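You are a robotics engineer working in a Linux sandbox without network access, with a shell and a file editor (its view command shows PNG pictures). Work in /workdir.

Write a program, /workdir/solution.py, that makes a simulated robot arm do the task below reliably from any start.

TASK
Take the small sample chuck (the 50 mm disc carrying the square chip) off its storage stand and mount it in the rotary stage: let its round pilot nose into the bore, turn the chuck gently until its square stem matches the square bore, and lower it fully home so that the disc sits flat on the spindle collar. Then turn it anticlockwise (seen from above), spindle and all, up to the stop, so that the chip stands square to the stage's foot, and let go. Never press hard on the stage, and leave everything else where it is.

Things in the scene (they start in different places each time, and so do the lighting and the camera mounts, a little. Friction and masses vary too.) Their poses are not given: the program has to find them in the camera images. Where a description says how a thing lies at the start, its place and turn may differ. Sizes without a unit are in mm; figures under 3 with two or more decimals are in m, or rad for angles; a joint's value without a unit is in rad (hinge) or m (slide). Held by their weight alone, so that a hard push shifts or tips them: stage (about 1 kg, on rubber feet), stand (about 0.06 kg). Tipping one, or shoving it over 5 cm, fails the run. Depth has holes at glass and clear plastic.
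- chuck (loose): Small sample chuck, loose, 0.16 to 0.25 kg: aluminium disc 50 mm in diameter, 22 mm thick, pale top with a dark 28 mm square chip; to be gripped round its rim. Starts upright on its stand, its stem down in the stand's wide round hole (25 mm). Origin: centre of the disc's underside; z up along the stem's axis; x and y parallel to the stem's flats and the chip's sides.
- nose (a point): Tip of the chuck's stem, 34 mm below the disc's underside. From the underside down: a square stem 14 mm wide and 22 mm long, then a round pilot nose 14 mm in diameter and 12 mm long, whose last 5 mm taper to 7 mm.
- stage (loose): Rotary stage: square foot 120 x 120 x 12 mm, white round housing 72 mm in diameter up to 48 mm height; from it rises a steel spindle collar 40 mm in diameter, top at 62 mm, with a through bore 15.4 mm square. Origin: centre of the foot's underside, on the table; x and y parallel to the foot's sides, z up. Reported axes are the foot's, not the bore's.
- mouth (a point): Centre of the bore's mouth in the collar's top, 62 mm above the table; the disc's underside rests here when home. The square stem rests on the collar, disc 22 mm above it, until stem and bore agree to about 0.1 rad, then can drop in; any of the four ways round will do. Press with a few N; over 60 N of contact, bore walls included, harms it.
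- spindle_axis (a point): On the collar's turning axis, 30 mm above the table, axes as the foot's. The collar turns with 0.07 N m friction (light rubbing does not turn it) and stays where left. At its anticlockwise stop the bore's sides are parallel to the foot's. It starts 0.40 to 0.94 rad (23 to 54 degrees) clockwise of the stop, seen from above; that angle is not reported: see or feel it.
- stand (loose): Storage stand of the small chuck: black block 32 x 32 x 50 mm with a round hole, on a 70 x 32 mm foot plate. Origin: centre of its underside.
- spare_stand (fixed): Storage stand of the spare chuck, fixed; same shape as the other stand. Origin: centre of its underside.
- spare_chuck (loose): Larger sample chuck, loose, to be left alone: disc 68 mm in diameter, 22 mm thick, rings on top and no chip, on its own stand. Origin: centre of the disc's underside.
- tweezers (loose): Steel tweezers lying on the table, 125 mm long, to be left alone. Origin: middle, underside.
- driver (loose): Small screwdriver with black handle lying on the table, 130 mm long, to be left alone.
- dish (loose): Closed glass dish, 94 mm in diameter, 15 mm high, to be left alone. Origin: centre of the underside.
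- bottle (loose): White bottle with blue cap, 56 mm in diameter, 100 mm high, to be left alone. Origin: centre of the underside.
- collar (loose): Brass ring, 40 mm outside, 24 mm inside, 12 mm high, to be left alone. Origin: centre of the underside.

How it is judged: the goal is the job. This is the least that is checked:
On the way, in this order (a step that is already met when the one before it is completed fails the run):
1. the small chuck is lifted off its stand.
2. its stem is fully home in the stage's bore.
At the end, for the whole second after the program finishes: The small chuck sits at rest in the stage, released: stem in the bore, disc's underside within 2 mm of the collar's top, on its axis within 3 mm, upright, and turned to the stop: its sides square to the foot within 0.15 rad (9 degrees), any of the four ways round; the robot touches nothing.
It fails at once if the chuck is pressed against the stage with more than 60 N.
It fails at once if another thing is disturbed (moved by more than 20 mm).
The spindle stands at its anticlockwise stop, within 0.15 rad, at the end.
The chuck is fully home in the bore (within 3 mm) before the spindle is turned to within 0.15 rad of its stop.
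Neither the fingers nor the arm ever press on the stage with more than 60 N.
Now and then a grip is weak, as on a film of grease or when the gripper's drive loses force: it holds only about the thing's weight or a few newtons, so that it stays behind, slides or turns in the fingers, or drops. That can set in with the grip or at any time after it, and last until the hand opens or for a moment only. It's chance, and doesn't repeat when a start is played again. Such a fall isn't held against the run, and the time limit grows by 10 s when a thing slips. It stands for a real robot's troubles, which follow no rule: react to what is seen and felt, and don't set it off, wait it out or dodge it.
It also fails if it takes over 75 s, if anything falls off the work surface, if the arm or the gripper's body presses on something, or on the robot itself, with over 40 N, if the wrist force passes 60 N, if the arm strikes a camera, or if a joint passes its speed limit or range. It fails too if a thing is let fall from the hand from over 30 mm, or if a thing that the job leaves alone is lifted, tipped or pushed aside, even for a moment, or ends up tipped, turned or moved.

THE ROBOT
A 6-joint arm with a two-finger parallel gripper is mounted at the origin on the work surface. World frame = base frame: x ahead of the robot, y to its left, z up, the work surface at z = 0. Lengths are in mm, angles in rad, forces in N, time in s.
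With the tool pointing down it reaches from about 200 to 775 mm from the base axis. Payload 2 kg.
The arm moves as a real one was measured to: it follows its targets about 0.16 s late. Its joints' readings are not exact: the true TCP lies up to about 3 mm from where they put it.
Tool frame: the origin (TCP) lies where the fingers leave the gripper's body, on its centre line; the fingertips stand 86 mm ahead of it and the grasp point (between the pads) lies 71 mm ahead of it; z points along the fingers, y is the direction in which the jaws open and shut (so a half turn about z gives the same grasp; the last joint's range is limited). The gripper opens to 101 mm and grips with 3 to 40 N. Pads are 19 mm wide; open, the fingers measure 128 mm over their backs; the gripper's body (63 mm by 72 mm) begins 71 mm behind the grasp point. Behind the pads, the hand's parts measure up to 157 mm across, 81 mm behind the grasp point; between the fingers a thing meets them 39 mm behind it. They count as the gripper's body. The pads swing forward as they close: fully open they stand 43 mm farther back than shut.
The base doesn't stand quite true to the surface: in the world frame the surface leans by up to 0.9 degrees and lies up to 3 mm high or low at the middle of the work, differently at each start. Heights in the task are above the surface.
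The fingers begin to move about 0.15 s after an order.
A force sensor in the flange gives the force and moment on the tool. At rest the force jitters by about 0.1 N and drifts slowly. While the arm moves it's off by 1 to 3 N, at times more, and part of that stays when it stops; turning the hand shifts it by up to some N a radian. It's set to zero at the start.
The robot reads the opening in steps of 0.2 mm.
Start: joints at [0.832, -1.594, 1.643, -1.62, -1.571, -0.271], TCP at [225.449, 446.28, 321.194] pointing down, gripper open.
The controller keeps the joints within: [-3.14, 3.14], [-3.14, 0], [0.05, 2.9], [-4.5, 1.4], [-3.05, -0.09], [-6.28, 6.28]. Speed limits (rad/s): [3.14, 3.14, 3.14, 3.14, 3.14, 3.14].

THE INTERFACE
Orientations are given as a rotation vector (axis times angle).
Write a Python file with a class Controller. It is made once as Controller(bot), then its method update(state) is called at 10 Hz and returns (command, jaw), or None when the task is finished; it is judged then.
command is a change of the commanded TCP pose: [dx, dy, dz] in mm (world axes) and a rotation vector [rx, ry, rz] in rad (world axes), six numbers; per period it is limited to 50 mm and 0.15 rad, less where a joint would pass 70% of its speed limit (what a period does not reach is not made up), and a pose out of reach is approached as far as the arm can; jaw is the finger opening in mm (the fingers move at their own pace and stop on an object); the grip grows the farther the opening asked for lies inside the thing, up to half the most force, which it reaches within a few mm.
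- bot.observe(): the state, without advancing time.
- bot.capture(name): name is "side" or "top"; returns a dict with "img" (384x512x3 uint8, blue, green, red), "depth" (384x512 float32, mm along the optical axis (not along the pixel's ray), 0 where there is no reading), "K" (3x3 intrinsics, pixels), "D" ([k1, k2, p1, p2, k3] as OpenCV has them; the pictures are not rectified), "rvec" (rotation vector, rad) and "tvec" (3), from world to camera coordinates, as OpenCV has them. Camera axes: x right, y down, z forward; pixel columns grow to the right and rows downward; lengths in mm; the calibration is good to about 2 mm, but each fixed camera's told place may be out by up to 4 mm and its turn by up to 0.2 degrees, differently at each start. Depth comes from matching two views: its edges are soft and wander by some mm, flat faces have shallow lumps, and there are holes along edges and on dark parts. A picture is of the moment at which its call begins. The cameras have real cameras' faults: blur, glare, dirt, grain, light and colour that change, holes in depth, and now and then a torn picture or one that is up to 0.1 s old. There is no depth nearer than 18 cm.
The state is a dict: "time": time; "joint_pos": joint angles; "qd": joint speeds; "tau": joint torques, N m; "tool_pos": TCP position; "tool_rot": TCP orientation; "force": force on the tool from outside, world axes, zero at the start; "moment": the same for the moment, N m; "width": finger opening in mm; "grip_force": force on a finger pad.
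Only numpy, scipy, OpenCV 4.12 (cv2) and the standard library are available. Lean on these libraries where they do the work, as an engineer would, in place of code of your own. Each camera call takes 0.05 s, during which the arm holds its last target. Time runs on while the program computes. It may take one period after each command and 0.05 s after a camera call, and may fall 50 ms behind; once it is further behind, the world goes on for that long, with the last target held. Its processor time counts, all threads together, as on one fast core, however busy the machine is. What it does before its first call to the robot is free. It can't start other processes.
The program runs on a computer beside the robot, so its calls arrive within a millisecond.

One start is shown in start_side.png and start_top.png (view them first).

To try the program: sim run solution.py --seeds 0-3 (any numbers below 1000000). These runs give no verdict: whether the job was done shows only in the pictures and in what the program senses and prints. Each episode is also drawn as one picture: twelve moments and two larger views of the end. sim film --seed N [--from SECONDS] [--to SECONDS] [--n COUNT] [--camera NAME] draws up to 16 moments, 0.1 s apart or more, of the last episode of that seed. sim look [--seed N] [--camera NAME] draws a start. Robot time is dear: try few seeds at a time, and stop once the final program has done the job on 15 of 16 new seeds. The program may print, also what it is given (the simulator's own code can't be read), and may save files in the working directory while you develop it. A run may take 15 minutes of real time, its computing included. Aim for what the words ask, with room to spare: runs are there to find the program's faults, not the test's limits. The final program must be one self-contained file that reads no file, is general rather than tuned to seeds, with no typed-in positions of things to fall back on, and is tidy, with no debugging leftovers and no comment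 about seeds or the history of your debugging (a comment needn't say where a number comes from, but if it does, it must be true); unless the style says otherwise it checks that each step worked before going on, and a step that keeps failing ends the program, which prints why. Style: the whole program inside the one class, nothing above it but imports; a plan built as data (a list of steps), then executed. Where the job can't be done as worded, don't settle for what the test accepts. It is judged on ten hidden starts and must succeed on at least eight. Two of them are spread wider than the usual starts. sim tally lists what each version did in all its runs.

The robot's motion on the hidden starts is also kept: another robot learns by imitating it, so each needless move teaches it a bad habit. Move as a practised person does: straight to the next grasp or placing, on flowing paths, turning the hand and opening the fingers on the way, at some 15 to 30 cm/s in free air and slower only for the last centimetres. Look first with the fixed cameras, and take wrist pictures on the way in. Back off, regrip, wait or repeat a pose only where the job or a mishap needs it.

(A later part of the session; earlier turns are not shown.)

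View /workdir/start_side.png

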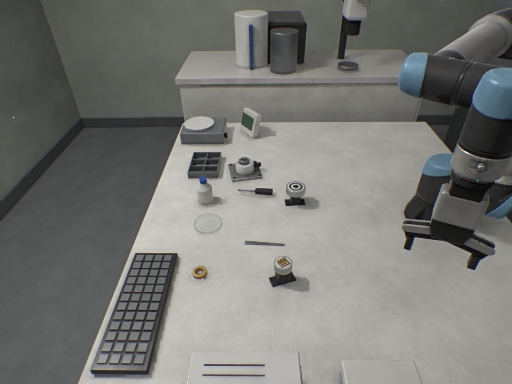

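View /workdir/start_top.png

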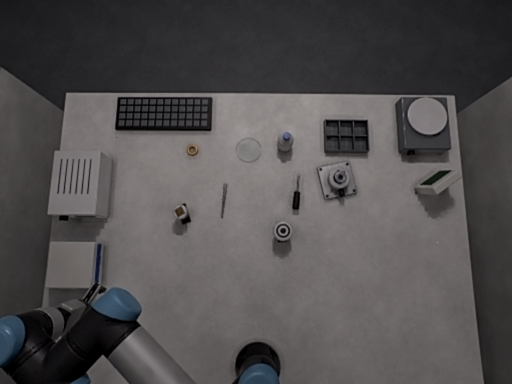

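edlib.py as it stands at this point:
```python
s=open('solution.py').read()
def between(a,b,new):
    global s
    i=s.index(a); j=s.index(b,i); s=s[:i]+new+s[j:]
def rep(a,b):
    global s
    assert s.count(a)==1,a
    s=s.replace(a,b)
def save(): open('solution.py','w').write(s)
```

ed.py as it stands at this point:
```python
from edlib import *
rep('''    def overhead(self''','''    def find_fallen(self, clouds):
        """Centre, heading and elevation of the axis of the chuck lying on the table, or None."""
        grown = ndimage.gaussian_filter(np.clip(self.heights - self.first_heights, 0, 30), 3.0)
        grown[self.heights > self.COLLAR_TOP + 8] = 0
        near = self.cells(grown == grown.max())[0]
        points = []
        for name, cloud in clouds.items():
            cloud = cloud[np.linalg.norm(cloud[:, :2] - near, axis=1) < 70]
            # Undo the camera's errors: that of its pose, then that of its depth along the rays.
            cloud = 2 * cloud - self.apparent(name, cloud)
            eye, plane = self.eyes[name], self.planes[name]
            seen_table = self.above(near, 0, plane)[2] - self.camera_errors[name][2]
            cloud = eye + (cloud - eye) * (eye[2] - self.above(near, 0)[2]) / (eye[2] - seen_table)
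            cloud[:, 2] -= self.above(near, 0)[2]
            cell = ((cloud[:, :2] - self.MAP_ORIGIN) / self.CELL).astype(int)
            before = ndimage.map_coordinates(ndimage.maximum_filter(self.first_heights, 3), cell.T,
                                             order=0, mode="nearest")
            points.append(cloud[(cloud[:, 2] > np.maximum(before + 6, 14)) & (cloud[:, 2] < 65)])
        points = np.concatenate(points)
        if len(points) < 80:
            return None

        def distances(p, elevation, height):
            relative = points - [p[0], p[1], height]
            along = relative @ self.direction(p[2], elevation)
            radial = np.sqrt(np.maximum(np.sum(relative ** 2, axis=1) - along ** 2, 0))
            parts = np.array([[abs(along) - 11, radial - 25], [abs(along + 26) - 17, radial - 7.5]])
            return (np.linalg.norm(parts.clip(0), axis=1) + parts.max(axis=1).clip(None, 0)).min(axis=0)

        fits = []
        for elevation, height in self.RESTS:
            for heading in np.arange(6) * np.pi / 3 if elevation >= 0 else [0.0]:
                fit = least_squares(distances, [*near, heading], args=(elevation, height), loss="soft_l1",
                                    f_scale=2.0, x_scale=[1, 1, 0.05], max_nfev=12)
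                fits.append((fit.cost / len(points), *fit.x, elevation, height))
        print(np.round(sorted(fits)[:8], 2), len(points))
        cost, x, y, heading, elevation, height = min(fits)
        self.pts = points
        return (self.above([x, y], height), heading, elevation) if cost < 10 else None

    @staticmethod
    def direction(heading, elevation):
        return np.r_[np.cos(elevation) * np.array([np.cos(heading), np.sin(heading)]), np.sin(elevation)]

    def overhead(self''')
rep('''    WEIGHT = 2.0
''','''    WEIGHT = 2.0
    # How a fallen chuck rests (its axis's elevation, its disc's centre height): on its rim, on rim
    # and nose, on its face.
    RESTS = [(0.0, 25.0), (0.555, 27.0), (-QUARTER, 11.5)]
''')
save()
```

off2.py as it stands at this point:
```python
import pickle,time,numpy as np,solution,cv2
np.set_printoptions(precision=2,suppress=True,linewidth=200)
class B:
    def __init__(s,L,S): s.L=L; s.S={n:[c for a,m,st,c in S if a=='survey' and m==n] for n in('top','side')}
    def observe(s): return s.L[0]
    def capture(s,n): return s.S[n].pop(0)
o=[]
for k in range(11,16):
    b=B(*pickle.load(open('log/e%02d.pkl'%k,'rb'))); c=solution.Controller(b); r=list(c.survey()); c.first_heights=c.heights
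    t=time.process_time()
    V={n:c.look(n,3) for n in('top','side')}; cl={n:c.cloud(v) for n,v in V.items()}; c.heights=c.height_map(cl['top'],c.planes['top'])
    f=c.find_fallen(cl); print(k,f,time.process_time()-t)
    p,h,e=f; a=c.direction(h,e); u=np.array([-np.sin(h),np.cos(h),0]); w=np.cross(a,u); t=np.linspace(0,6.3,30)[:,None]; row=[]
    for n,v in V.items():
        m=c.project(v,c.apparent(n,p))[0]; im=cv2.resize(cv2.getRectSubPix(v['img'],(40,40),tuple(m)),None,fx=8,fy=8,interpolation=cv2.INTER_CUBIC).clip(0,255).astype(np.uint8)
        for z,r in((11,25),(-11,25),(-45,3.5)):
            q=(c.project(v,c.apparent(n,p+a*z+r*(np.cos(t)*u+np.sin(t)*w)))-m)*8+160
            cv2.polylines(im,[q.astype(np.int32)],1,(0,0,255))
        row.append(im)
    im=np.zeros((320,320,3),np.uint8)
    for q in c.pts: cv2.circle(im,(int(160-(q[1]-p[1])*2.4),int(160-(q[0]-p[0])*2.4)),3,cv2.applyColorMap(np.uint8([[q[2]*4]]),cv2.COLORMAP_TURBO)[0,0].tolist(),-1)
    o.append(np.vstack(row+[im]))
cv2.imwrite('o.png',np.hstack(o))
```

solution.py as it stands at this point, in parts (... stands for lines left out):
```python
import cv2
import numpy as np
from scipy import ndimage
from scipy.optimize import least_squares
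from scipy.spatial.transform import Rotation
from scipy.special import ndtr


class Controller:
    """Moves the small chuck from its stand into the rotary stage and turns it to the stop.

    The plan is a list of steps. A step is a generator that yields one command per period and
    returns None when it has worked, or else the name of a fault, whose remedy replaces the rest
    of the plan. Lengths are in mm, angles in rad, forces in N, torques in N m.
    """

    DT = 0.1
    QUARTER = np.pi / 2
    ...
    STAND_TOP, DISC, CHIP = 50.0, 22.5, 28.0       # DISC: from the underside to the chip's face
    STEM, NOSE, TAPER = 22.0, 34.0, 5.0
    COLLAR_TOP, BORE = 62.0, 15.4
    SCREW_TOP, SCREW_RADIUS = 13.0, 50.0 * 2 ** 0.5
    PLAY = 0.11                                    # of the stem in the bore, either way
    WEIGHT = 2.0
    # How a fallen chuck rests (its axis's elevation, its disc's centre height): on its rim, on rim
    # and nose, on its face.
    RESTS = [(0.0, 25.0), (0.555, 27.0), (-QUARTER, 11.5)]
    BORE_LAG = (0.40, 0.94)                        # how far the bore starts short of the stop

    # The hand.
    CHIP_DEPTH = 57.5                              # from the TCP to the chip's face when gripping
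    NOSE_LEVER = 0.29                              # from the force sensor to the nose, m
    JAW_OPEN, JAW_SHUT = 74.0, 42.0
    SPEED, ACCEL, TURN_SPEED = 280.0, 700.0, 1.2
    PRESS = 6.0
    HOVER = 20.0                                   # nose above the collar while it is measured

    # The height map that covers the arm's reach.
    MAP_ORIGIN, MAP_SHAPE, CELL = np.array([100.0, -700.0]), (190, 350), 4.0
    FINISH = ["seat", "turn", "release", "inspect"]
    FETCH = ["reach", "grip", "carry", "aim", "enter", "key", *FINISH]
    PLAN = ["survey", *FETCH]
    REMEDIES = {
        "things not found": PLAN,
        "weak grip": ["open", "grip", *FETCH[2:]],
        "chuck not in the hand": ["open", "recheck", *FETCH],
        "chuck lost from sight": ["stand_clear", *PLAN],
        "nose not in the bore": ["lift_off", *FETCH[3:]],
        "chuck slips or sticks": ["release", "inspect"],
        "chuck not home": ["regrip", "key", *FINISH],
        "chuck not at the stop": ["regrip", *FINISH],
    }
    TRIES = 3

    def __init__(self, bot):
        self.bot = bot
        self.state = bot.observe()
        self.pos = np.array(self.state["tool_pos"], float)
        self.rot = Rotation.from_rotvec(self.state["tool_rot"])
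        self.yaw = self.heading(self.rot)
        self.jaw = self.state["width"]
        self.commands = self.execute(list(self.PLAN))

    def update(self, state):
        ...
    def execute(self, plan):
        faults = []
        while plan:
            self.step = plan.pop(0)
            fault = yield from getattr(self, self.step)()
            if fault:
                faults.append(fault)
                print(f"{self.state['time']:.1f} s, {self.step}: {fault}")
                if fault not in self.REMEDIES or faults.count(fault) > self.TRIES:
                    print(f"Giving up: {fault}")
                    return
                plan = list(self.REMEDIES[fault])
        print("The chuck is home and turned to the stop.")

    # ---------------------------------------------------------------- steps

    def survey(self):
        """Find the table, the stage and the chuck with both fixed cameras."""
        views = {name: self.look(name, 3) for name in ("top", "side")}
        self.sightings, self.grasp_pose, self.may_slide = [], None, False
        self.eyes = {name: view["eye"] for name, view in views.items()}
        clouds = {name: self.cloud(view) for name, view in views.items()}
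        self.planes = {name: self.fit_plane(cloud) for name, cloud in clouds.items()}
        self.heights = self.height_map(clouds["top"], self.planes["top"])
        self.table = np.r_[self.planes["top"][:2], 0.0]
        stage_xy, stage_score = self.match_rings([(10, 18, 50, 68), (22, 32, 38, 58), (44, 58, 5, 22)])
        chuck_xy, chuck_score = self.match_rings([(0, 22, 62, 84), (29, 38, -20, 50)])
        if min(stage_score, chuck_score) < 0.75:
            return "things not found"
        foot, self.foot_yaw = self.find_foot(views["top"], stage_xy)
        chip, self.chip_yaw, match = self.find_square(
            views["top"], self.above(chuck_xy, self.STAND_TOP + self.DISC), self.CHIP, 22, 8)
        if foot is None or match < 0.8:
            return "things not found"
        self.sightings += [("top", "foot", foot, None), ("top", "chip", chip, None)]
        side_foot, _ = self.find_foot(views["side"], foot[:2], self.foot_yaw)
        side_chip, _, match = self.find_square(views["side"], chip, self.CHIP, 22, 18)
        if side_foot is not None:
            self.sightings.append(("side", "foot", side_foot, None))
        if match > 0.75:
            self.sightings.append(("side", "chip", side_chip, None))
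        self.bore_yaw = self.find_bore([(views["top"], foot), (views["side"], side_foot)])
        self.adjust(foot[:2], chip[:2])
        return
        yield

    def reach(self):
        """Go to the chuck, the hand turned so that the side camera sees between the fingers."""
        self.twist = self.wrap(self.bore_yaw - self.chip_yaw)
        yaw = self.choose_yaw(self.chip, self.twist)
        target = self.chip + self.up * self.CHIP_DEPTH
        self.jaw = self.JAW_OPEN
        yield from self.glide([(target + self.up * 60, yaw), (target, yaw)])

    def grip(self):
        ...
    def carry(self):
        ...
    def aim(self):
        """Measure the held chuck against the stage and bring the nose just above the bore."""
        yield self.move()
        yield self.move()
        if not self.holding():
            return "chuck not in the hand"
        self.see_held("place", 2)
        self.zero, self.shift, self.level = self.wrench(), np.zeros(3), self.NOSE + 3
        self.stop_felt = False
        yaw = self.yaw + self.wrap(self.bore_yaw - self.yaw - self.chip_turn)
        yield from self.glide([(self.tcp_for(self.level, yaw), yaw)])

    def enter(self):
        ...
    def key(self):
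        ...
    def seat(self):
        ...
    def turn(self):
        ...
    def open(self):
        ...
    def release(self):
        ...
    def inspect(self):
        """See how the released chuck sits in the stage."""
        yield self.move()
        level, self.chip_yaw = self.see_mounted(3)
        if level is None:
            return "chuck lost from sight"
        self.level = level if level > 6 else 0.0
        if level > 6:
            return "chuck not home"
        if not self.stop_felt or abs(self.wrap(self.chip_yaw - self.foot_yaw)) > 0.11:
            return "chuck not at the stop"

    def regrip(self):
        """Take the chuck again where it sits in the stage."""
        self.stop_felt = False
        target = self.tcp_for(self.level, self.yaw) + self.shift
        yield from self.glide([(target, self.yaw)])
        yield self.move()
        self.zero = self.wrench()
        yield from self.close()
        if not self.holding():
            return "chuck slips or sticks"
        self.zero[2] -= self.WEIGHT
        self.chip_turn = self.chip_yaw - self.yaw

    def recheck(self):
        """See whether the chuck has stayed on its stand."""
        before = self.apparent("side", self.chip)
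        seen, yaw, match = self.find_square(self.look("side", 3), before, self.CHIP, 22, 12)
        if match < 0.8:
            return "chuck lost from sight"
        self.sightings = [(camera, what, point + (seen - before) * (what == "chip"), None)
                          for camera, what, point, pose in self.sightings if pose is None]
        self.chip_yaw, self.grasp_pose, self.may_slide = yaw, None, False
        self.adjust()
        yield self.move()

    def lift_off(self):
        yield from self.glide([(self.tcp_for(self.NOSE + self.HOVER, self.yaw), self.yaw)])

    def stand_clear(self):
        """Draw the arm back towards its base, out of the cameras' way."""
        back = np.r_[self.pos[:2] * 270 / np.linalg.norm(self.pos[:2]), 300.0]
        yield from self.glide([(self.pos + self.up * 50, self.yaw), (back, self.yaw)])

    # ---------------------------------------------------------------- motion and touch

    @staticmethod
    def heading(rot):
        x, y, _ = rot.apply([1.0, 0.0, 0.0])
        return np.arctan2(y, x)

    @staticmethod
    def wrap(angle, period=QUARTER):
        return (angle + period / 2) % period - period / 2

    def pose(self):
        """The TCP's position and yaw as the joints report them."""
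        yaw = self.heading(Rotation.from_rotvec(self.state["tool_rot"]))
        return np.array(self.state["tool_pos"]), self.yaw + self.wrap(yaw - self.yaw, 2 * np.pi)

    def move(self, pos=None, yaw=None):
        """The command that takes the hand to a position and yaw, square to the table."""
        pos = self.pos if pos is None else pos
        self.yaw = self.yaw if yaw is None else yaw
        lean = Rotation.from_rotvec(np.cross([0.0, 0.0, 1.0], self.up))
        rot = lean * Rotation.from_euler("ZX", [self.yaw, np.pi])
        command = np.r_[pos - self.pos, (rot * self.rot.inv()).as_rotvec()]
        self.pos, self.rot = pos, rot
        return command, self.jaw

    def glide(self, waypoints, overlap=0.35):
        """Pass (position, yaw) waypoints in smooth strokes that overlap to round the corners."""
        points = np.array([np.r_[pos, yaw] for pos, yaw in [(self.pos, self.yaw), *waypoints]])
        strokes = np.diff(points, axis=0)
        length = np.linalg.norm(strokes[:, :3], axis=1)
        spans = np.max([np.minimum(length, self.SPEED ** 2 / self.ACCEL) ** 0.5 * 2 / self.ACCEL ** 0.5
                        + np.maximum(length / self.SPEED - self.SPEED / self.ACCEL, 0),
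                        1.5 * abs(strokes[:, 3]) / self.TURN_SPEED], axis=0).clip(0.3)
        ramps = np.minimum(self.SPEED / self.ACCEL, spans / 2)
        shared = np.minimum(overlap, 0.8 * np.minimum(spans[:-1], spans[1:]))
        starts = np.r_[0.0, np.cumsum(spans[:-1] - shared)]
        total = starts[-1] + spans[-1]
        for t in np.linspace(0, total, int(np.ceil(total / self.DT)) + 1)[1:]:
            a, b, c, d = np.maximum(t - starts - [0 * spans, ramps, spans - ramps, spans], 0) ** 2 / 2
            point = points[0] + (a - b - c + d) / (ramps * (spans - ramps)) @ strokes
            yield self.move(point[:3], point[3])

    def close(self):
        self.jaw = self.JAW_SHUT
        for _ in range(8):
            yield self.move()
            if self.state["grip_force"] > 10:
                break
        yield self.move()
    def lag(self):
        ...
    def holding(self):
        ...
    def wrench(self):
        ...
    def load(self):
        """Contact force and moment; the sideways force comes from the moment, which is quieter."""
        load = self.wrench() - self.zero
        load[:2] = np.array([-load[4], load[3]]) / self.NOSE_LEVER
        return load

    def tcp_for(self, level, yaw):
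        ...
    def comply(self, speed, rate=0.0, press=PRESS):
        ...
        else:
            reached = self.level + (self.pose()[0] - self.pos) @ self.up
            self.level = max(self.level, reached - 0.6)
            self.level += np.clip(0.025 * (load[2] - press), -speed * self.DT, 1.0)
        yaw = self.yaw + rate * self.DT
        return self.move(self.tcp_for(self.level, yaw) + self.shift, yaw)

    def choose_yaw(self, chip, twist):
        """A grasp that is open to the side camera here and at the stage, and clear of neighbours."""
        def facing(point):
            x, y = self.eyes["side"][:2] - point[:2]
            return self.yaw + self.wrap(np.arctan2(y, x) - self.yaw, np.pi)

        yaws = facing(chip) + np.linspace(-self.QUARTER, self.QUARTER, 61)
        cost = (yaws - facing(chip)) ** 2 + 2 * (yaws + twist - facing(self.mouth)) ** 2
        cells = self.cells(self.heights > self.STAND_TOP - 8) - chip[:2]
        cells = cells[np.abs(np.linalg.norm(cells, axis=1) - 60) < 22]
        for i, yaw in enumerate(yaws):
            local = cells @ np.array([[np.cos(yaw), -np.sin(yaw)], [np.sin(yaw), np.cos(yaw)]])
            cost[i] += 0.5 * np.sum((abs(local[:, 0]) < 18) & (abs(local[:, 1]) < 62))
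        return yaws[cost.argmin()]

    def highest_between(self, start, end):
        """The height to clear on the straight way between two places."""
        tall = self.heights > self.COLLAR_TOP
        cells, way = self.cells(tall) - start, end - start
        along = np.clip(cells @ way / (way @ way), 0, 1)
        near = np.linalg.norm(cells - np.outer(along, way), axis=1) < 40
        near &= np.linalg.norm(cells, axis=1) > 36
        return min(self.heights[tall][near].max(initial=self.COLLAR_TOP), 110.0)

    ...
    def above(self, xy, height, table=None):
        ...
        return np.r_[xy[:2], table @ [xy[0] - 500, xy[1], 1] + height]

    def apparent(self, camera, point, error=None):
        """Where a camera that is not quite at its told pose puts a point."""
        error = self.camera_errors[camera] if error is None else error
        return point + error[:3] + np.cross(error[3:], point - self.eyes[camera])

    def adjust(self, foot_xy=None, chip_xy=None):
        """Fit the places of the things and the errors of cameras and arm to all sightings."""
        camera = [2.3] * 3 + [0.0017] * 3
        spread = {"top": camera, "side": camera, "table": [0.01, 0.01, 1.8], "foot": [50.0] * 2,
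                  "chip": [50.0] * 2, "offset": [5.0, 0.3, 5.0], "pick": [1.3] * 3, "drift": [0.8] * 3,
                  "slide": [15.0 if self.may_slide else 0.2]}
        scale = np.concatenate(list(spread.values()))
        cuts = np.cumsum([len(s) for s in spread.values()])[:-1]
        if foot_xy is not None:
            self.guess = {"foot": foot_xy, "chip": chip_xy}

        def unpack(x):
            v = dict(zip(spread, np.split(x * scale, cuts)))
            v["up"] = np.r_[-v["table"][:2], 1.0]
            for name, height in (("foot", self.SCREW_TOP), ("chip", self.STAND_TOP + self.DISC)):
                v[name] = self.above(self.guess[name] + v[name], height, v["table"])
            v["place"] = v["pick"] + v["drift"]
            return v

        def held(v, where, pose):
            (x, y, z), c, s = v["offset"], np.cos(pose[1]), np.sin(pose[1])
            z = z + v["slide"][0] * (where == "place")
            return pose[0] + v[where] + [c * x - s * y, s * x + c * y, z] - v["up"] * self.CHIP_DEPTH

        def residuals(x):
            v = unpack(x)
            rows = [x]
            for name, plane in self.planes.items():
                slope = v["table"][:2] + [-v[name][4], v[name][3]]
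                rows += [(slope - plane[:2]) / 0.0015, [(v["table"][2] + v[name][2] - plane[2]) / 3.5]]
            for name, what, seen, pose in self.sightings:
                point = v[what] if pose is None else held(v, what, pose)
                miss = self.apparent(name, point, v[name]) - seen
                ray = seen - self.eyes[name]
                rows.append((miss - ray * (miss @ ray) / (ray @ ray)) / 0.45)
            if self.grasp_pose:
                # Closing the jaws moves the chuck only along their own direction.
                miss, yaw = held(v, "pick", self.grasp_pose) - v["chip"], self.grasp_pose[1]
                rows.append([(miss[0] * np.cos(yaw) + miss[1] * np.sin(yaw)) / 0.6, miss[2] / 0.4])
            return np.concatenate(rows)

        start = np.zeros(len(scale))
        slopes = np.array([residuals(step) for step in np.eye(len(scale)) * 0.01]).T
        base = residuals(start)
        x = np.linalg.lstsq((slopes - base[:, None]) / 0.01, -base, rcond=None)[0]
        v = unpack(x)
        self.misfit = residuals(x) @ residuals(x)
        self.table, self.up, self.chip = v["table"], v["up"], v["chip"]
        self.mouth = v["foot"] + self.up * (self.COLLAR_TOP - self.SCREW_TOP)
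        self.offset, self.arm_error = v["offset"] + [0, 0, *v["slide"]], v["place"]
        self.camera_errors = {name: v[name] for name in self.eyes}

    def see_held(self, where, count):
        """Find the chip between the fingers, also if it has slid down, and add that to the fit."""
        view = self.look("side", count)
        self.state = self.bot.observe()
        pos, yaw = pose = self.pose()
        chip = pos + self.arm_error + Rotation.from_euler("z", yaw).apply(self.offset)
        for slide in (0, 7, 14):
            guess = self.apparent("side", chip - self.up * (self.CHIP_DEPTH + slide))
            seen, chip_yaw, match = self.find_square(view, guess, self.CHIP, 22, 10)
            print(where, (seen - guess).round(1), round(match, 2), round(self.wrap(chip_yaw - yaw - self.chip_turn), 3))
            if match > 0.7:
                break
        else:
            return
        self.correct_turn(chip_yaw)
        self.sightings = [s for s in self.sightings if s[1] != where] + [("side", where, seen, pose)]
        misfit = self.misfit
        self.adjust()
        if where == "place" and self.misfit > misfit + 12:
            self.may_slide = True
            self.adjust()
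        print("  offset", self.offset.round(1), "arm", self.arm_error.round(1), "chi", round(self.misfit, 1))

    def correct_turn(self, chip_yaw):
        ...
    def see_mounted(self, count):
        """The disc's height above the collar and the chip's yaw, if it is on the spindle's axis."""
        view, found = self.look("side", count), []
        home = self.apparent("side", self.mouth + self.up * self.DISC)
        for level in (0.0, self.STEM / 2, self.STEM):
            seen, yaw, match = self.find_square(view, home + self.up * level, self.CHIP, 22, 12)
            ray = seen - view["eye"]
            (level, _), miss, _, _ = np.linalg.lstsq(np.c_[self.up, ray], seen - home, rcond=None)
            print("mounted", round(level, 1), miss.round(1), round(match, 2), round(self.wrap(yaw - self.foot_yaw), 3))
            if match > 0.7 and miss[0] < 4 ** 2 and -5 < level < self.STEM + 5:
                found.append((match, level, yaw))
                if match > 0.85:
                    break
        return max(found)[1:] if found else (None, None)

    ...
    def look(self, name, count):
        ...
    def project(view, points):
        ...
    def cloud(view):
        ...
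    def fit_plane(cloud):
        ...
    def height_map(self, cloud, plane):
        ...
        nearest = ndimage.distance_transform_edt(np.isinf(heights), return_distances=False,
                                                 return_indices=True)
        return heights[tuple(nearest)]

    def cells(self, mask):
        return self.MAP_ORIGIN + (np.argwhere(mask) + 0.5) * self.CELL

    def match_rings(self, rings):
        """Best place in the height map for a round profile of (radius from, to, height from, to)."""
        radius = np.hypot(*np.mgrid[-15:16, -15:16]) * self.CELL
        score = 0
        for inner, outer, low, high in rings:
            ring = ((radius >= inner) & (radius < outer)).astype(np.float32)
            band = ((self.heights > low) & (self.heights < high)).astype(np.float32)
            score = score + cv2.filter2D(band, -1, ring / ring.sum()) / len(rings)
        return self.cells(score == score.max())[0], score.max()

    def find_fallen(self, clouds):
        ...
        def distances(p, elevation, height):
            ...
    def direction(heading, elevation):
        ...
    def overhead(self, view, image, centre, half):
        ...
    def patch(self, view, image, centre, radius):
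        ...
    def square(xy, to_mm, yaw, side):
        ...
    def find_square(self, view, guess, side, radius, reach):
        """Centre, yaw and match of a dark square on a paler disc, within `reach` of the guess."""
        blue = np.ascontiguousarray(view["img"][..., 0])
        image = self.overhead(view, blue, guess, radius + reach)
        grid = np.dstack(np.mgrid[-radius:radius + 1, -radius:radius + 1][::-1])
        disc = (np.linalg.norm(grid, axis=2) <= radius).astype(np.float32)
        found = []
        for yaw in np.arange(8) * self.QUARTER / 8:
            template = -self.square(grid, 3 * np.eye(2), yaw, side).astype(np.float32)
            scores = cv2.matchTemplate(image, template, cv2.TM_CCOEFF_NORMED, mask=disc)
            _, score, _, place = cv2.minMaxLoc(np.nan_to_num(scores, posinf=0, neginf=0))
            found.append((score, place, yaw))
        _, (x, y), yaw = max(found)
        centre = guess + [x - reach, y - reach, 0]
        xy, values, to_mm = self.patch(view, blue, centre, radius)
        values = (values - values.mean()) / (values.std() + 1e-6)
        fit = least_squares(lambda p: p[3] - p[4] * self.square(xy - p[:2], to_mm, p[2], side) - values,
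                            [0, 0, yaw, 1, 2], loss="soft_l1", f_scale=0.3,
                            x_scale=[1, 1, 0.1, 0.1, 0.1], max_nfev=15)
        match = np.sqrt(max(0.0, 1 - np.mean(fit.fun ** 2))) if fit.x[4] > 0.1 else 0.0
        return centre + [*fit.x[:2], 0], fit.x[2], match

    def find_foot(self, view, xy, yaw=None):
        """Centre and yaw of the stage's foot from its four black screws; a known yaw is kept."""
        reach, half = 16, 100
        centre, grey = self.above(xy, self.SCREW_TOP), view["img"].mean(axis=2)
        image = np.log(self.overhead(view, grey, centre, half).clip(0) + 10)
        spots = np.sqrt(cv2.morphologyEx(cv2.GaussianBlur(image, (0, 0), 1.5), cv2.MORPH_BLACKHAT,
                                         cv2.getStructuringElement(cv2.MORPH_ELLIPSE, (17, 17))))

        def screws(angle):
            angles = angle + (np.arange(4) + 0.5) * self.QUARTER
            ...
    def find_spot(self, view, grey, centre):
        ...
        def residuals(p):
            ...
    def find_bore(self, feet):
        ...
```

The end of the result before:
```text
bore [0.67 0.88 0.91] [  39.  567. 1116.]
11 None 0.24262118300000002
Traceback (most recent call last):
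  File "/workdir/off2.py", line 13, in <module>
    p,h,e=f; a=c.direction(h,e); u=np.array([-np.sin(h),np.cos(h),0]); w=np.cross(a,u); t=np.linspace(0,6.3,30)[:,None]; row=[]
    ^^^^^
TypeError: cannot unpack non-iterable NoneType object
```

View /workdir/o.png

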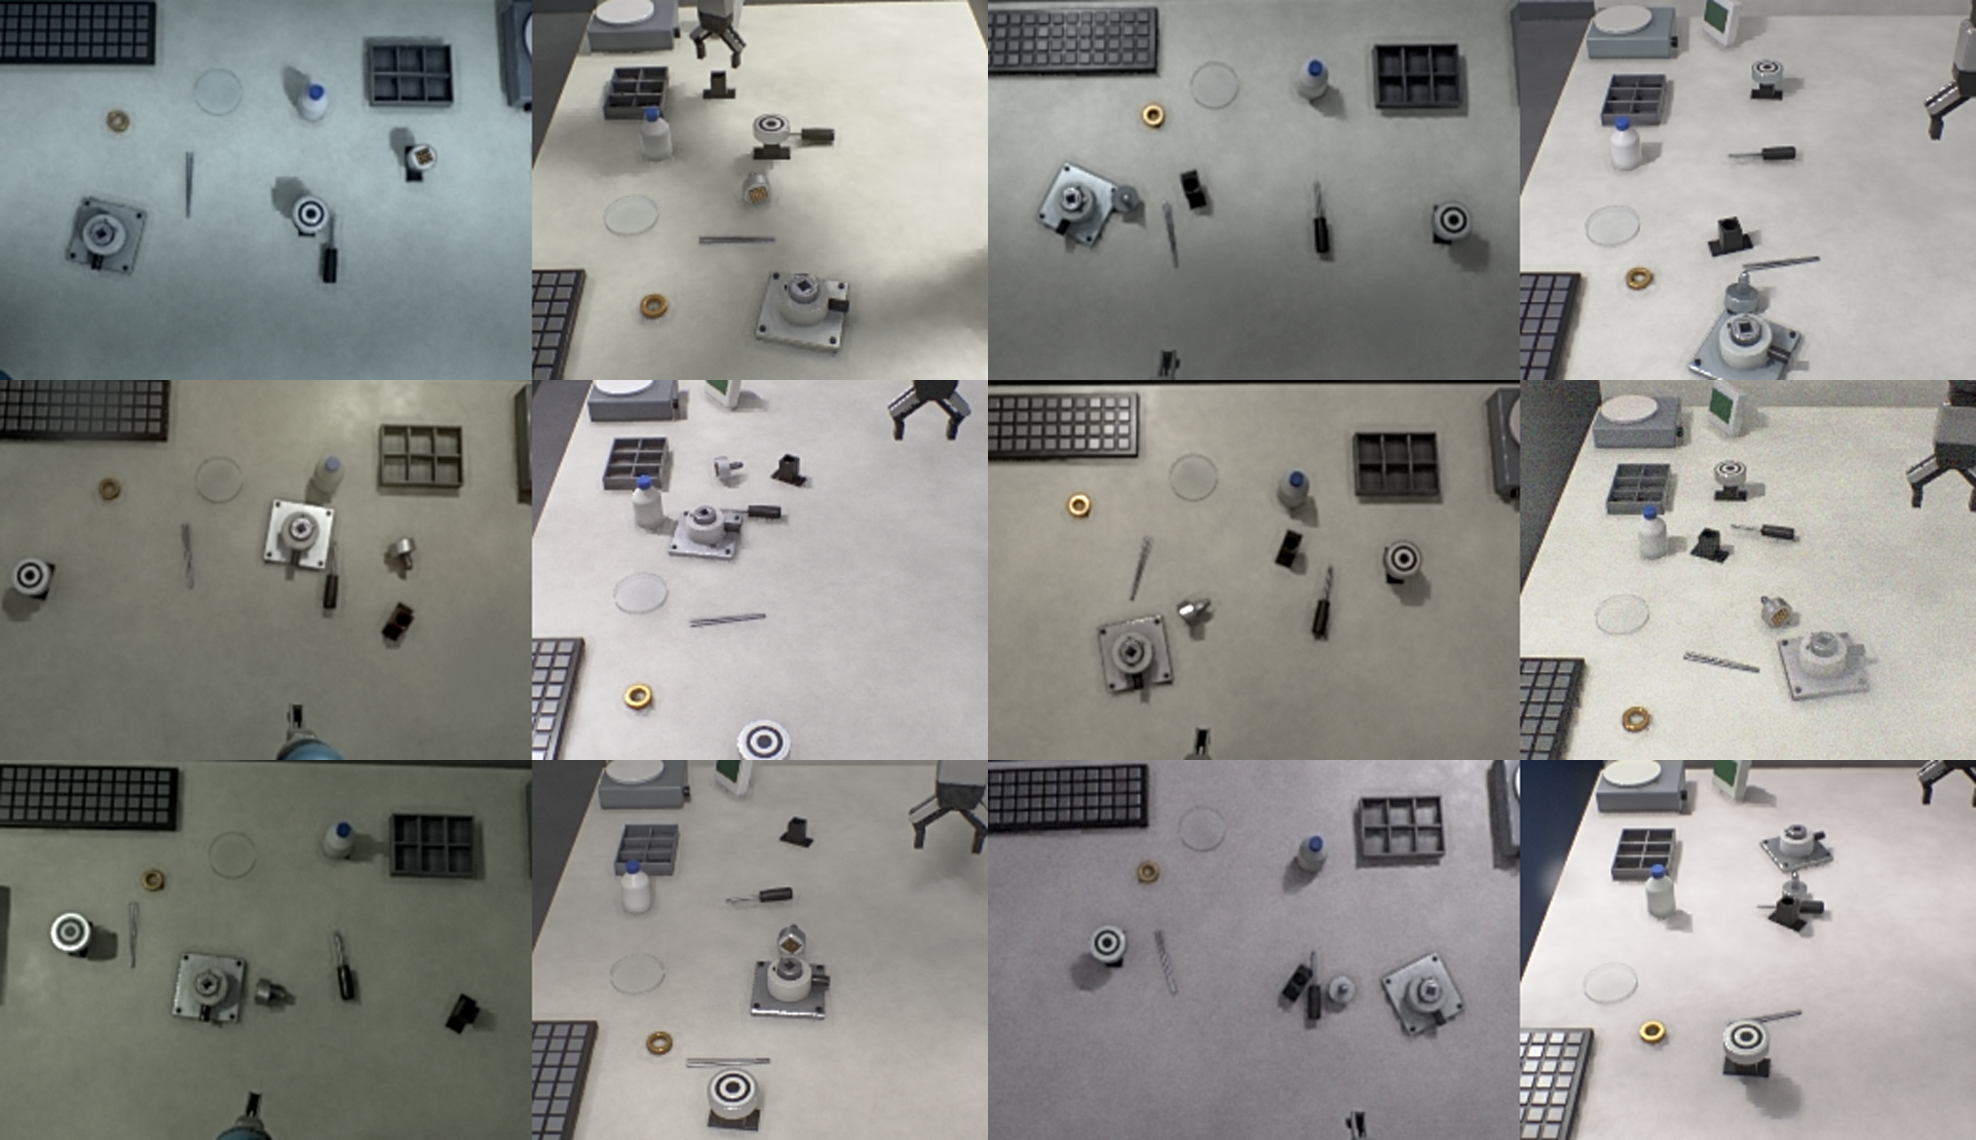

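```bash
cd /workdir; cat > ed.py <<'E'
from edlib import *
between('        grown = ndimage.gaussian','        near = self.cells(grown','''        arm = ndimage.maximum_filter(np.maximum(self.heights, self.first_heights), 9) > 130
        grown = np.clip(self.heights - ndimage.maximum_filter(self.first_heights, 3), 0, 30)
        grown = ndimage.gaussian_filter(grown * ~arm * (self.heights < 65), 3.0)
''')
save()
E
python3 ed.py; python3 off2.py
```

View /workdir/o.png

```text
bore [0.67 0.88 0.91] [  39.  567. 1116.]
[[  8.44 565.02 232.99   3.1    0.56  27.  ]
 [  8.45 566.97 233.08   0.14   0.56  27.  ]
 [  8.46 564.89 232.71   3.02   0.56  27.  ]
 [  8.46 565.07 232.92   3.16   0.56  27.  ]
 [  8.5  567.04 233.92   0.26   0.56  27.  ]
 [  8.81 566.98 231.87   6.02   0.56  27.  ]
 [  8.82 563.7  232.37   3.26   0.    25.  ]
 [  8.88 559.86 233.56   3.96   0.    25.  ]] 432
11 (array([565.02, 232.99,  25.1 ]), np.float64(3.098326096924866), 0.555) 0.43460038600000006
bore [0.67 0.85 0.85] [  39. 1057.   67.]
[[   4.05  612.48 -284.39    0.39    0.     25.  ]
 [   4.05  612.5  -284.36    0.38    0.     25.  ]
 [   5.72  603.52 -286.85    2.71    0.56   27.  ]
 [   5.72  603.98 -286.7     2.8     0.56   27.  ]
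 [   5.81  601.95 -285.4     2.47    0.     25.  ]
 [   5.81  601.94 -285.48    2.47    0.     25.  ]
 [   6.5   611.71 -286.34    0.22    0.56   27.  ]
 [   6.5   611.86 -286.24    0.23    0.56   27.  ]] 279
12 (array([ 612.48, -284.39,   28.61]), np.float64(0.38546052001952397), 0.0) 0.4266189549999999
bore [0.67 0.76 0.78] [  39. 1083.  158.]
[[  2.57 513.47  83.21   2.07   0.    25.  ]
 [  2.58 513.31  83.16   2.1    0.    25.  ]
 [  4.01 519.11  76.45  -0.22   0.56  27.  ]
 [  4.45 519.18  75.6    0.07   0.56  27.  ]
 [  4.51 518.65  77.3    5.71   0.56  27.  ]
 [  4.77 517.1   75.62   4.33   0.56  27.  ]
 [  5.32 519.94  76.78   0.03   0.    25.  ]
 [  5.93 511.72  82.06   2.26   0.56  27.  ]] 361
13 (array([513.47,  83.21,  25.61]), np.float64(2.0724904473637613), 0.0) 0.46067020000000003
bore [0.67 0.76 0.79] [ 39. 506. 263.]
[[  9.04 505.18   2.83   1.42   0.    25.  ]
 [  9.08 504.51   2.95   1.49   0.    25.  ]
 [  9.71 502.99  -4.91   3.99   0.56  27.  ]
 [  9.82 505.07  -4.19   5.29   0.56  27.  ]
 [ 10.19 505.06  -0.5    4.51   0.    25.  ]
 [ 10.22 505.02  -1.     4.68   0.    25.  ]
 [ 10.33 503.01  -4.1    3.59   0.    25.  ]
 [ 10.62 507.11   2.95   1.33   0.56  27.  ]] 364
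14 (array([505.18,   2.83,  25.76]), np.float64(1.4167276786728855), 0.0) 0.45024308499999943
bore [0.67 0.59 0.48] [ 39. 466.  49.]
[[   8.94  462.09 -135.48    1.9     0.     25.  ]
 [   9.52  463.75 -148.29    3.79    0.56   27.  ]
 [   9.71  459.16 -152.33    3.07    0.56   27.  ]
 [   9.78  464.94 -149.05    0.89    0.56   27.  ]
 [   9.78  464.4  -149.73    3.82    0.     25.  ]
 [   9.78  464.4  -149.73    3.82    0.     25.  ]
 [   9.92  458.64 -151.63    4.23    0.     25.  ]
 [   9.98  463.6  -149.07    1.15    0.56   27.  ]] 263
15 (array([ 462.09, -135.48,   26.77]), np.float64(1.9007560944774013), 0.0) 0.426135974000001
```

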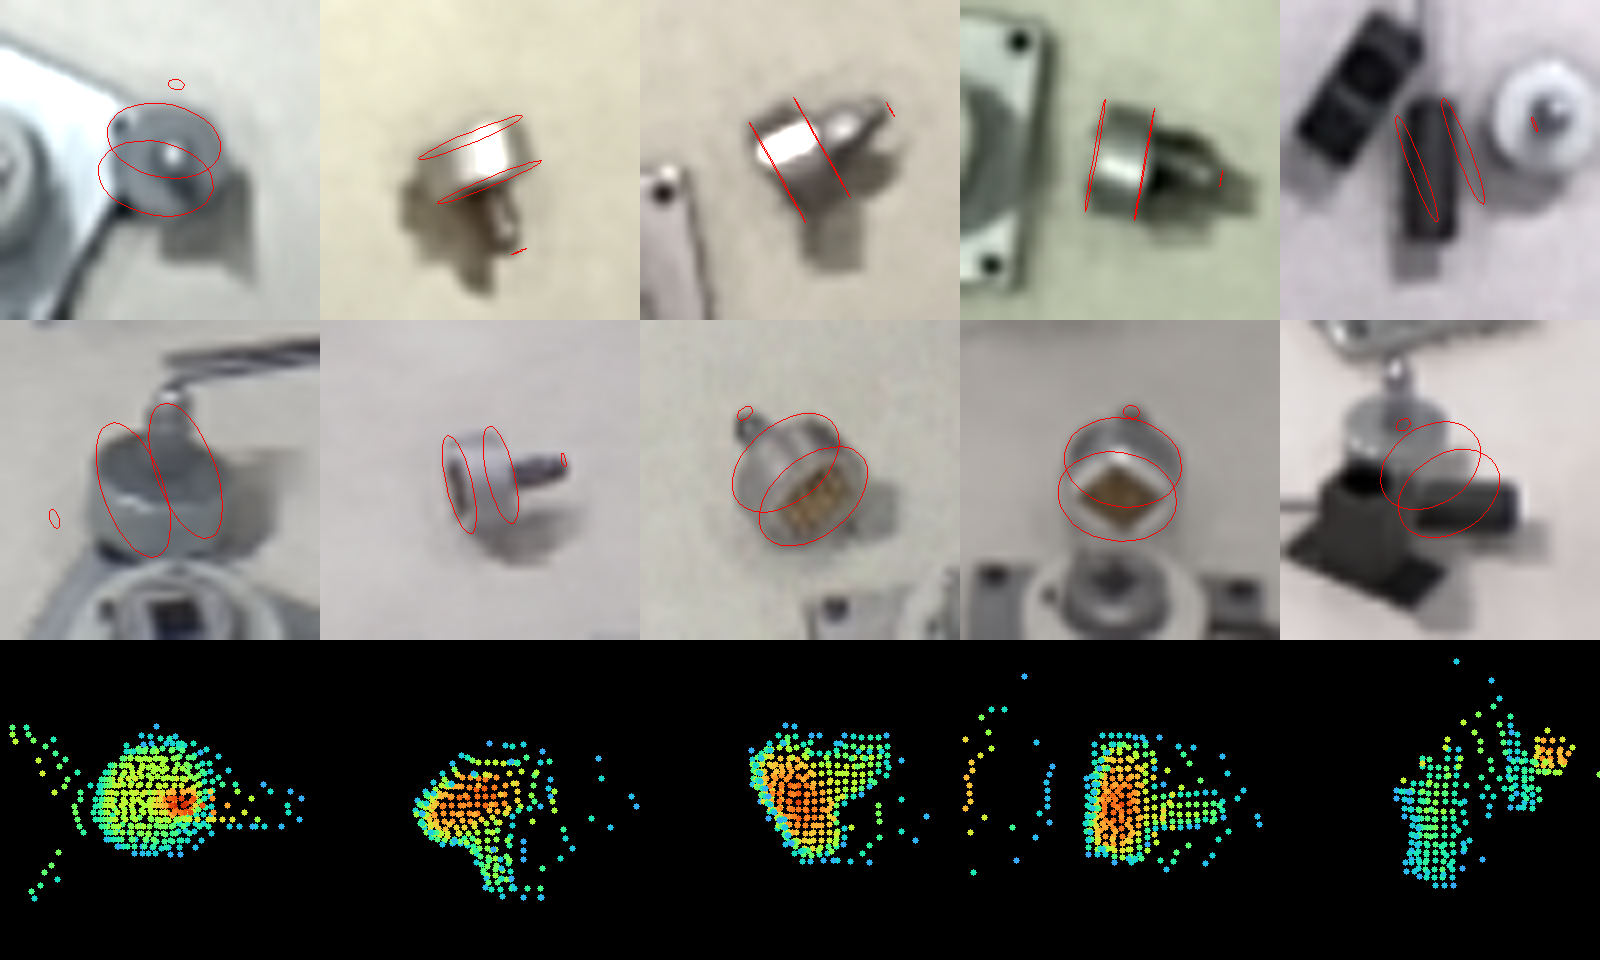

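```bash
cd /workdir; cat > ed.py <<'E'
from edlib import *
between('    def survey(self)','    def reach(self)','''    def survey(self):
        """Find the table, the stage and the chuck with both fixed cameras."""
        top, side = self.look("top", 3), self.look("side", 3)
        clouds = {"top": self.cloud(top), "side": self.cloud(side)}
        self.eyes = {"top": top["eye"], "side": side["eye"]}
        self.planes = {name: self.fit_plane(cloud) for name, cloud in clouds.items()}
        self.heights = self.height_map(clouds["top"], self.planes["top"])
        if self.first_heights is None:
            self.table = np.r_[self.planes["top"][:2], 0.0]
        places = self.match_rings([(0, 22, 62, 84), (29, 38, -20, 50)])
        chips = [self.find_chip(top, self.above(xy, self.STAND_TOP + self.DISC), 8) for xy in places]
        chip, chip_yaw, match = max(chips, key=lambda found: found[2], default=(None, None, 0))
        if match < 0.75:
            if self.first_heights is None:
                return "things not found"
            self.fallen = self.find_fallen(clouds["top"])
            return "chuck lies on the table" if self.fallen else "chuck cannot be picked up"
        places = self.match_rings([(10, 18, 50, 68), (22, 32, 38, 58), (44, 58, 5, 22)])
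        foot, foot_yaw = self.find_foot(top, places[0]) if places else (None, None)
        if foot is None:
            return "things not found"
        self.first_heights, self.chip_yaw, self.foot_yaw = self.heights, chip_yaw, foot_yaw
        self.sightings = [("top", "foot", foot, None), ("top", "chip", chip, None)]
        side_foot, _ = self.find_foot(side, foot[:2], foot_yaw)
        if side_foot is not None:
            self.sightings.append(("side", "foot", side_foot, None))
        side_chip, _, match = self.find_chip(side, chip, 18)
        if match > 0.7:
            self.sightings.append(("side", "chip", side_chip, None))
        self.bore_yaw = self.find_bore([(top, foot), (side, side_foot)])
        self.guess, self.grasp_pose, self.may_slide = {"foot": foot[:2], "chip": chip[:2]}, None, False
        self.adjust()

''')
rep('''self.twist = self.wrap(self.bore_yaw - self.chip_yaw)
        yaw = self.choose_yaw(self.chip, self.twist)''','''yaw = self.choose_yaw(self.wrap(self.bore_yaw - self.chip_yaw))''')
rep('''def adjust(self, foot_xy=None, chip_xy=None):''','def adjust(self):')
rep('''        if foot_xy is not None:
            self.guess = {"foot": foot_xy, "chip": chip_xy}
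''','')
rep('''            fault = yield from getattr(self, self.step)()
''','''            fault = getattr(self, self.step)()
            if isinstance(fault, GeneratorType):
                fault = yield from fault
''')
rep('import cv2\n','from types import GeneratorType\n\nimport cv2\n')
between('    The plan is a list','    DT = 0.1','''    The plan is a list of steps. A step that moves yields one command per period. Every step returns
    None when it has worked, or else the name of a fault, whose remedy replaces the rest of the plan.
    Lengths are in mm, angles in rad, forces in N, torques in N m.
    """

''')
rep('''        self.yaw = self.heading(self.rot)
''','''        self.tcp, self.yaw, self.tilt = self.pos, self.heading(self.rot), 0.0
        self.first_heights, self.shift, self.stop_felt = None, np.zeros(3), False
''')
rep('''        "nose not in the bore": [''','''        "chuck lies on the table": ["pick_up", "put_back", "stand_clear", *PLAN],
        "nose not in the bore": [''')
between('        target = self.tcp_for(self.level, self.yaw) + self.shift\n','        self.zero = self.wrench()\n        yield from self.close','''        self.offset = self.offset * [1, 1, 0]
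        target = self.tcp_for(self.level, self.yaw) + self.shift
        yield from self.glide([(np.r_[target[:2], self.pos[2]], self.yaw), (target, self.yaw)])
        yield self.move()
''')
between('    def recheck(self)','    def lift_off','''    def recheck(self):
        """See whether the chuck has stayed on its stand, or else dropped into the bore."""
        before = self.apparent("side", self.chip)
        seen, yaw, match = self.find_chip(self.look("side", 3), before, 12)
        if match < 0.7:
            return self.inspect()
        self.sightings = [(camera, what, point + (seen - before) * (what == "chip"), None)
                          for camera, what, point, pose in self.sightings if pose is None]
        self.chip_yaw, self.grasp_pose, self.may_slide = yaw, None, False
        self.adjust()

''')
rep('''        yield self.move()
        level, self.chip_yaw = self.see_mounted(3)''','''        level, self.chip_yaw = self.see_mounted(3)''')
between('    def stand_clear','    # ---------------------------------------------------------------- motion','''    def stand_clear(self):
        """Draw the arm back towards its base, out of the cameras' way."""
        back = np.r_[self.pos[:2] * 270 / np.linalg.norm(self.pos[:2]), 300.0]
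        yield from self.glide([(self.pos + self.up * 70, self.yaw), (back, self.yaw, 0.0)])
        yield self.move()

    def pick_up(self):
        """Grip the fallen chuck across its rim, the hand tilted towards the chip's side."""
        centre, heading, elevation = self.fallen
        yaw = self.yaw + self.wrap(heading - self.yaw, np.pi)
        sign, swing = np.sign(np.cos(yaw - heading)), self.QUARTER - elevation
        tilt = self.roomiest(centre, [(yaw, sign * share * swing, abs(share - 0.5))
                                      for share in (0.3, 0.4, 0.5, 0.6)])
        if tilt is None:
            return "chuck cannot be picked up"
        tilt = tilt[1]
        self.upright_tilt = tilt - sign * swing
        target = centre + self.up * self.PIVOT
        self.jaw = self.JAW_OPEN
        yield from self.glide([(target + self.up * 110, yaw, tilt), (target, yaw, tilt)])
        yield from self.close()
        if not self.holding():
            yield from self.open()
            return "chuck lost from sight"

    def put_back(self):
        """Swing the chuck upright and set it on its stand, where it can be gripped from above."""
        centre = self.chip - self.up * (self.CHIP_DEPTH - self.PIVOT) * -1
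        choice = self.roomiest(centre, [(self.yaw + turn, self.upright_tilt, abs(turn) / 3)
                                        for turn in np.linspace(-np.pi, np.pi, 25)])
        if choice is None:
            return "no room beside the stand"
        yaw, tilt = choice
        target = centre + self.up * self.PIVOT
        high = target + self.up * 90
        yield from self.glide([(np.r_[self.pos[:2], high[2]], self.yaw), (high, yaw, tilt)])
        for x, y in [(0, 0), (9, 0), (-9, 0), (0, 9), (0, -9)]:
            level, spot = self.NOSE + 10, target + [x, y, 0]
            yield from self.glide([(self.pos + self.up * max(0, spot[2] + level - self.pos[2]), yaw),
                                   (spot + self.up * level, yaw)])
            yield self.move()
            self.zero = self.wrench()
            while level > -6 and self.holding() and (self.wrench() - self.zero)[2] < 5:
                level -= 1.5
                yield self.move(spot + self.up * level)
            if level < 12 or not self.holding():
                return (yield from self.open())
        return "nose not in the stand"

''')
rep('self.up * (self.CHIP_DEPTH - self.PIVOT) * -1','self.up * (self.PIVOT - self.CHIP_DEPTH)')
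rep('''        tilt = self.roomiest(centre, [(yaw, sign * share * swing, abs(share - 0.5))
                                      for share in (0.3, 0.4, 0.5, 0.6)])
        if tilt is None:
            return "chuck cannot be picked up"
        tilt = tilt[1]
''','''        choice = self.roomiest(centre, [(yaw, sign * share * swing, abs(share - 0.5))
                                        for share in (0.3, 0.4, 0.5, 0.6)])
        if choice is None:
            return "chuck cannot be picked up"
        _, tilt = choice
''')
rep('''    NOSE_LEVER''','''    PIVOT = 69.0                                   # from the TCP to the disc's centre
    NOSE_LEVER''')
between('    def move(self','        length = np.linalg','''    def move(self, pos=None, yaw=None, tilt=None):
        """The command for a pose: the TCP at `pos`, square to the table, then tilted about the pads."""
        self.pos = self.pos if pos is None else pos
        self.yaw = self.yaw if yaw is None else yaw
        self.tilt = self.tilt if tilt is None else tilt
        lean = Rotation.from_rotvec(np.cross([0.0, 0.0, 1.0], self.up))
        rot = lean * Rotation.from_euler("ZYX", [self.yaw, self.tilt, np.pi])
        tcp = self.pos - self.PIVOT * (lean.apply([0, 0, 1]) + rot.apply([0, 0, 1]))
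        command = np.r_[tcp - self.tcp, (rot * self.rot.inv()).as_rotvec()]
        self.tcp, self.rot = tcp, rot
        return command, self.jaw

    def glide(self, waypoints, overlap=0.35):
        """Pass (position, yaw[, tilt]) waypoints in strokes that overlap to round the corners."""
        points = np.array([np.r_[(*point, self.tilt)][:5] for point in [(self.pos, self.yaw), *waypoints]])
        strokes = np.diff(points, axis=0)
''')
between('        spans = np.max(','        ramps =','''        peak = np.clip(np.sqrt(length * self.ACCEL), 1.0, self.SPEED)
        spans = np.max([length / peak + peak / self.ACCEL,
                        1.5 * abs(strokes[:, 3]) / self.TURN_SPEED,
                        2.2 * abs(strokes[:, 4]) / self.TURN_SPEED], axis=0).clip(0.3)
''')
rep('yield self.move(point[:3], point[3])','yield self.move(point[:3], *point[3:])')
between('    def choose_yaw','    def highest_between','''    def choose_yaw(self, twist):
        """A grasp that is open to the side camera here and at the stage, and clear of neighbours."""
        def facing(point, near):
            x, y = self.eyes["side"][:2] - point[:2]
            return near + self.wrap(np.arctan2(y, x) - near, np.pi)

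        here = facing(self.chip, self.yaw)
        there = facing(self.mouth, here)
        centre = self.chip - self.up * (self.PIVOT - self.CHIP_DEPTH)
        options = [(yaw, 0.0, (yaw - here) ** 2 + 1.5 * (yaw + twist - there) ** 2)
                   for yaw in here + np.linspace(-self.QUARTER, self.QUARTER, 61)]
        return (self.roomiest(centre, options) or min(options, key=lambda option: option[2]))[0]

    def roomiest(self, centre, options):
        """Of (yaw, tilt, cost) grasps about a point, the best that is in reach and hits nothing."""
        # Boxes round the open hand: (half thickness, from and to sideways, from and to backwards).
        boxes = [(12, 36, 56, -8, 25), (16, 36, 72, 25, 60), (36, 0, 72, 65, 200), (60, 0, 60, 200, 345)]
        hand = np.concatenate([np.mgrid[-t:t:5j, y0:y1:5j, z0:z1:7j].reshape(3, -1).T
                               for t, y0, y1, z0, z1 in boxes])
        hand = np.r_[hand, hand * [1, -1, 1]]
        heights = ndimage.median_filter(self.heights * ~self.under_arm(self.heights), 3)
        ranked = []
        for yaw, tilt, cost in options:
            rot = Rotation.from_euler("ZY", [yaw, tilt])
            points = centre + rot.apply(hand)
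            room = np.min(points[:, 2] - self.above(centre, 0)[2] - self.lookup(heights, points))
            wrist = np.linalg.norm((centre + rot.apply([0, 0, 345]))[:2])
            if room > 0 and 250 < wrist < 820:
                ranked.append((cost + 0.1 * max(0, 8 - room), yaw, tilt))
        return min(ranked)[1:] if ranked else None

''')
rep('''    def match_rings(self, rings):
        """Best place in''','''    def lookup(self, heights, points):
        cell = (points[:, :2] - self.MAP_ORIGIN) / self.CELL - 0.5
        return ndimage.map_coordinates(heights, cell.T, order=0, mode="nearest")

    @staticmethod
    def under_arm(heights):
        return ndimage.maximum_filter(heights, 9) > 130

    def match_rings(self, rings):
        """Best places in''')
rep('''        return self.cells(score == score.max())[0], score.max()
''','''        places = []
        while len(places) < 3 and score.max() > 0.7:
            row, col = np.unravel_index(score.argmax(), score.shape)
            places.append(self.MAP_ORIGIN + (np.array([row, col]) + 0.5) * self.CELL)
            score[max(row - 12, 0):row + 13, max(col - 12, 0):col + 13] = 0
        return places
''')
between('    def find_fallen','    def overhead','''    def find_fallen(self, cloud):
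        """Centre, heading and elevation of the axis of the chuck lying on its side, or None."""
        before = ndimage.maximum_filter(self.first_heights, 3)
        hidden = self.under_arm(np.maximum(self.heights, before)) | (self.heights > 65)
        grown = ndimage.gaussian_filter(np.clip(self.heights - before, 0, 30) * ~hidden, 3.0)
        near = self.cells(grown == grown.max())[0]
        points = cloud[np.linalg.norm(cloud[:, :2] - near, axis=1) < 60]
        points = points - [0, 0, self.above(near, 0, self.planes["top"])[2]]
        points = points[(points[:, 2] > self.lookup(before, points).clip(8) + 6) & (points[:, 2] < 65)]
        if len(points) < 60:
            return None

        def distances(p, elevation, height):
            relative = points - [p[0], p[1], height]
            along = relative @ Rotation.from_euler("ZY", [p[2], -elevation]).apply([1, 0, 0])
            radial = np.sqrt(np.maximum(np.sum(relative ** 2, axis=1) - along ** 2, 0))
            parts = np.array([[abs(along) - 11, radial - 25], [abs(along + 26) - 17, radial - 7.5]])
            return (np.linalg.norm(parts.clip(0), axis=1) + parts.max(axis=1).clip(None, 0)).min(axis=0)

        fits = []
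        for elevation, height in self.RESTS:
            for heading in np.arange(6) * np.pi / 3:
                fit = least_squares(distances, [*near, heading], args=(elevation, height), loss="cauchy",
                                    f_scale=2.5, x_scale=[1, 1, 0.05], max_nfev=15)
                fits.append((fit.cost / len(points), *fit.x, elevation, height))
        print(np.round(sorted(fits)[:4], 2), len(points))
        cost, x, y, heading, elevation, height = min(fits)
        centre = self.above([x, y], height)
        centre[:2] -= (self.apparent("top", centre) - centre)[:2]
        return (centre, heading, elevation) if cost < 3 and elevation >= 0 else None

''')
rep('''if fit.x[4] > 0.1 else 0.0
        return centre + [*fit.x[:2], 0], fit.x[2], match
''','''if fit.x[4] > 0.1 else 0.0
        return centre + [*fit.x[:2], 0], fit.x[2], match * (np.hypot(*fit.x[:2]) < 4)

    def find_chip(self, view, guess, reach):
        """As find_square, but with no match unless the square is golden beside the disc round it."""
        centre, yaw, match = self.find_square(view, guess, self.CHIP, 22, reach)
        xy, blue, to_mm = self.patch(view, view["img"][..., 0], centre, 22)
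        _, red, _ = self.patch(view, view["img"][..., 2], centre, 22)
        inside = self.square(xy, to_mm, yaw, self.CHIP)
        warmth = [(red @ part + 1) / (blue @ part + 1) for part in (inside, 1 - inside)]
        self.warm = warmth[0] / warmth[1]
        return centre, yaw, match if warmth[0] > 1.1 * warmth[1] else 0.0
''')
rep('self.find_square(view, guess, self.CHIP, 22, 10)','self.find_chip(view, guess, 10)')
rep('self.find_square(view, home + self.up * level, self.CHIP, 22, 12)','self.find_chip(view, home + self.up * level, 12)')
save()
E
python3 ed.py; cat > off2.py <<'E'
import pickle,time,numpy as np,solution,cv2
np.set_printoptions(precision=2,suppress=True,linewidth=200)
class B:
    def __init__(s,L,S): s.L=L; s.S={n:[c for a,m,st,c in S if a=='survey' and m==n] for n in('top','side')}
    def observe(s): return s.L[0]
    def capture(s,n): return s.S[n].pop(0)
class C(solution.Controller):
    def find_chip(s,v,g,r):
        o=super().find_chip(v,g,r); print('   chip',r,'%.2f warm %.2f'%(o[2],s.warm)); return o
for k in range(2,16):
    L,S=pickle.load(open('log/e%02d.pkl'%k,'rb'))
    b=B(L,S); c=C(b); t=time.process_time(); r=c.survey(); y=c.choose_yaw(0); print(k,r,time.process_time()-t,y,c.misfit)
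    for a,n,st,im in S:
        if a in('recheck',): b.S['side'].insert(0,im); v=c.look('side',1); print('stand'); c.find_chip(v,c.apparent('side',c.chip),12);c.find_chip(v,c.apparent('side',c.mouth+[0,0,22]),12); break
    if k>10: print(c.survey(),c.fallen)
E
OMP_NUM_THREADS=1 python3 off2.py | grep -v bore
```

```text
   chip 8 0.97 warm 1.13
   chip 8 0.00 warm 0.94
   chip 8 0.00 warm 0.87
   chip 18 0.94 warm 1.27
2 None 0.272420464 1.4842565411857227 7.141204029874792
   chip 8 0.95 warm 1.38
   chip 8 0.00 warm 1.00
   chip 8 0.00 warm 0.78
   chip 18 0.92 warm 1.30
3 None 0.2547669490000001 1.5780793416352699 3.336401915688876
   chip 8 0.98 warm 1.37
   chip 8 0.00 warm 0.99
   chip 8 0.00 warm 0.66
   chip 18 0.90 warm 1.30
4 None 0.24996315599999996 1.5897838122257641 4.5990585088371425
   chip 8 0.96 warm 1.38
   chip 8 0.00 warm 1.01
   chip 8 0.00 warm 0.61
   chip 18 0.82 warm 1.33
5 None 0.24832504600000016 1.535105505251838 4.192802059968953
   chip 8 0.96 warm 1.30
   chip 8 0.00 warm 0.98
   chip 8 0.00 warm 0.64
   chip 18 0.92 warm 1.14
6 None 0.25189362699999984 1.5071310646064104 3.3286926594579755
stand
   chip 12 0.94 warm 1.15
   chip 12 0.00 warm 0.98
   chip 8 0.96 warm 1.25
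   chip 8 0.00 warm 0.99
   chip 8 0.00 warm 0.71
   chip 18 0.90 warm 1.19
7 None 0.250502786 1.4877866432731013 5.971104607744173
   chip 8 0.97 warm 1.36
   chip 8 0.00 warm 0.99
   chip 8 0.00 warm 0.64
   chip 18 0.91 warm 1.26
8 None 0.2449520639999998 1.5470953296102852 6.270616638951721
   chip 8 0.00 warm 1.07
   chip 8 0.00 warm 0.99
   chip 8 0.00 warm 0.82
Traceback (most recent call last):
  File "/workdir/off2.py", line 12, in <module>
    b=B(L,S); c=C(b); t=time.process_time(); r=c.survey(); y=c.choose_yaw(0); print(k,r,time.process_time()-t,y,c.misfit)
                                                             ~~~~~~~~~~~~^^^
  File "/workdir/solution.py", line 452, in choose_yaw
    here = facing(self.chip, self.yaw)
                  ^^^^^^^^^
AttributeError: 'C' object has no attribute 'chip'
```

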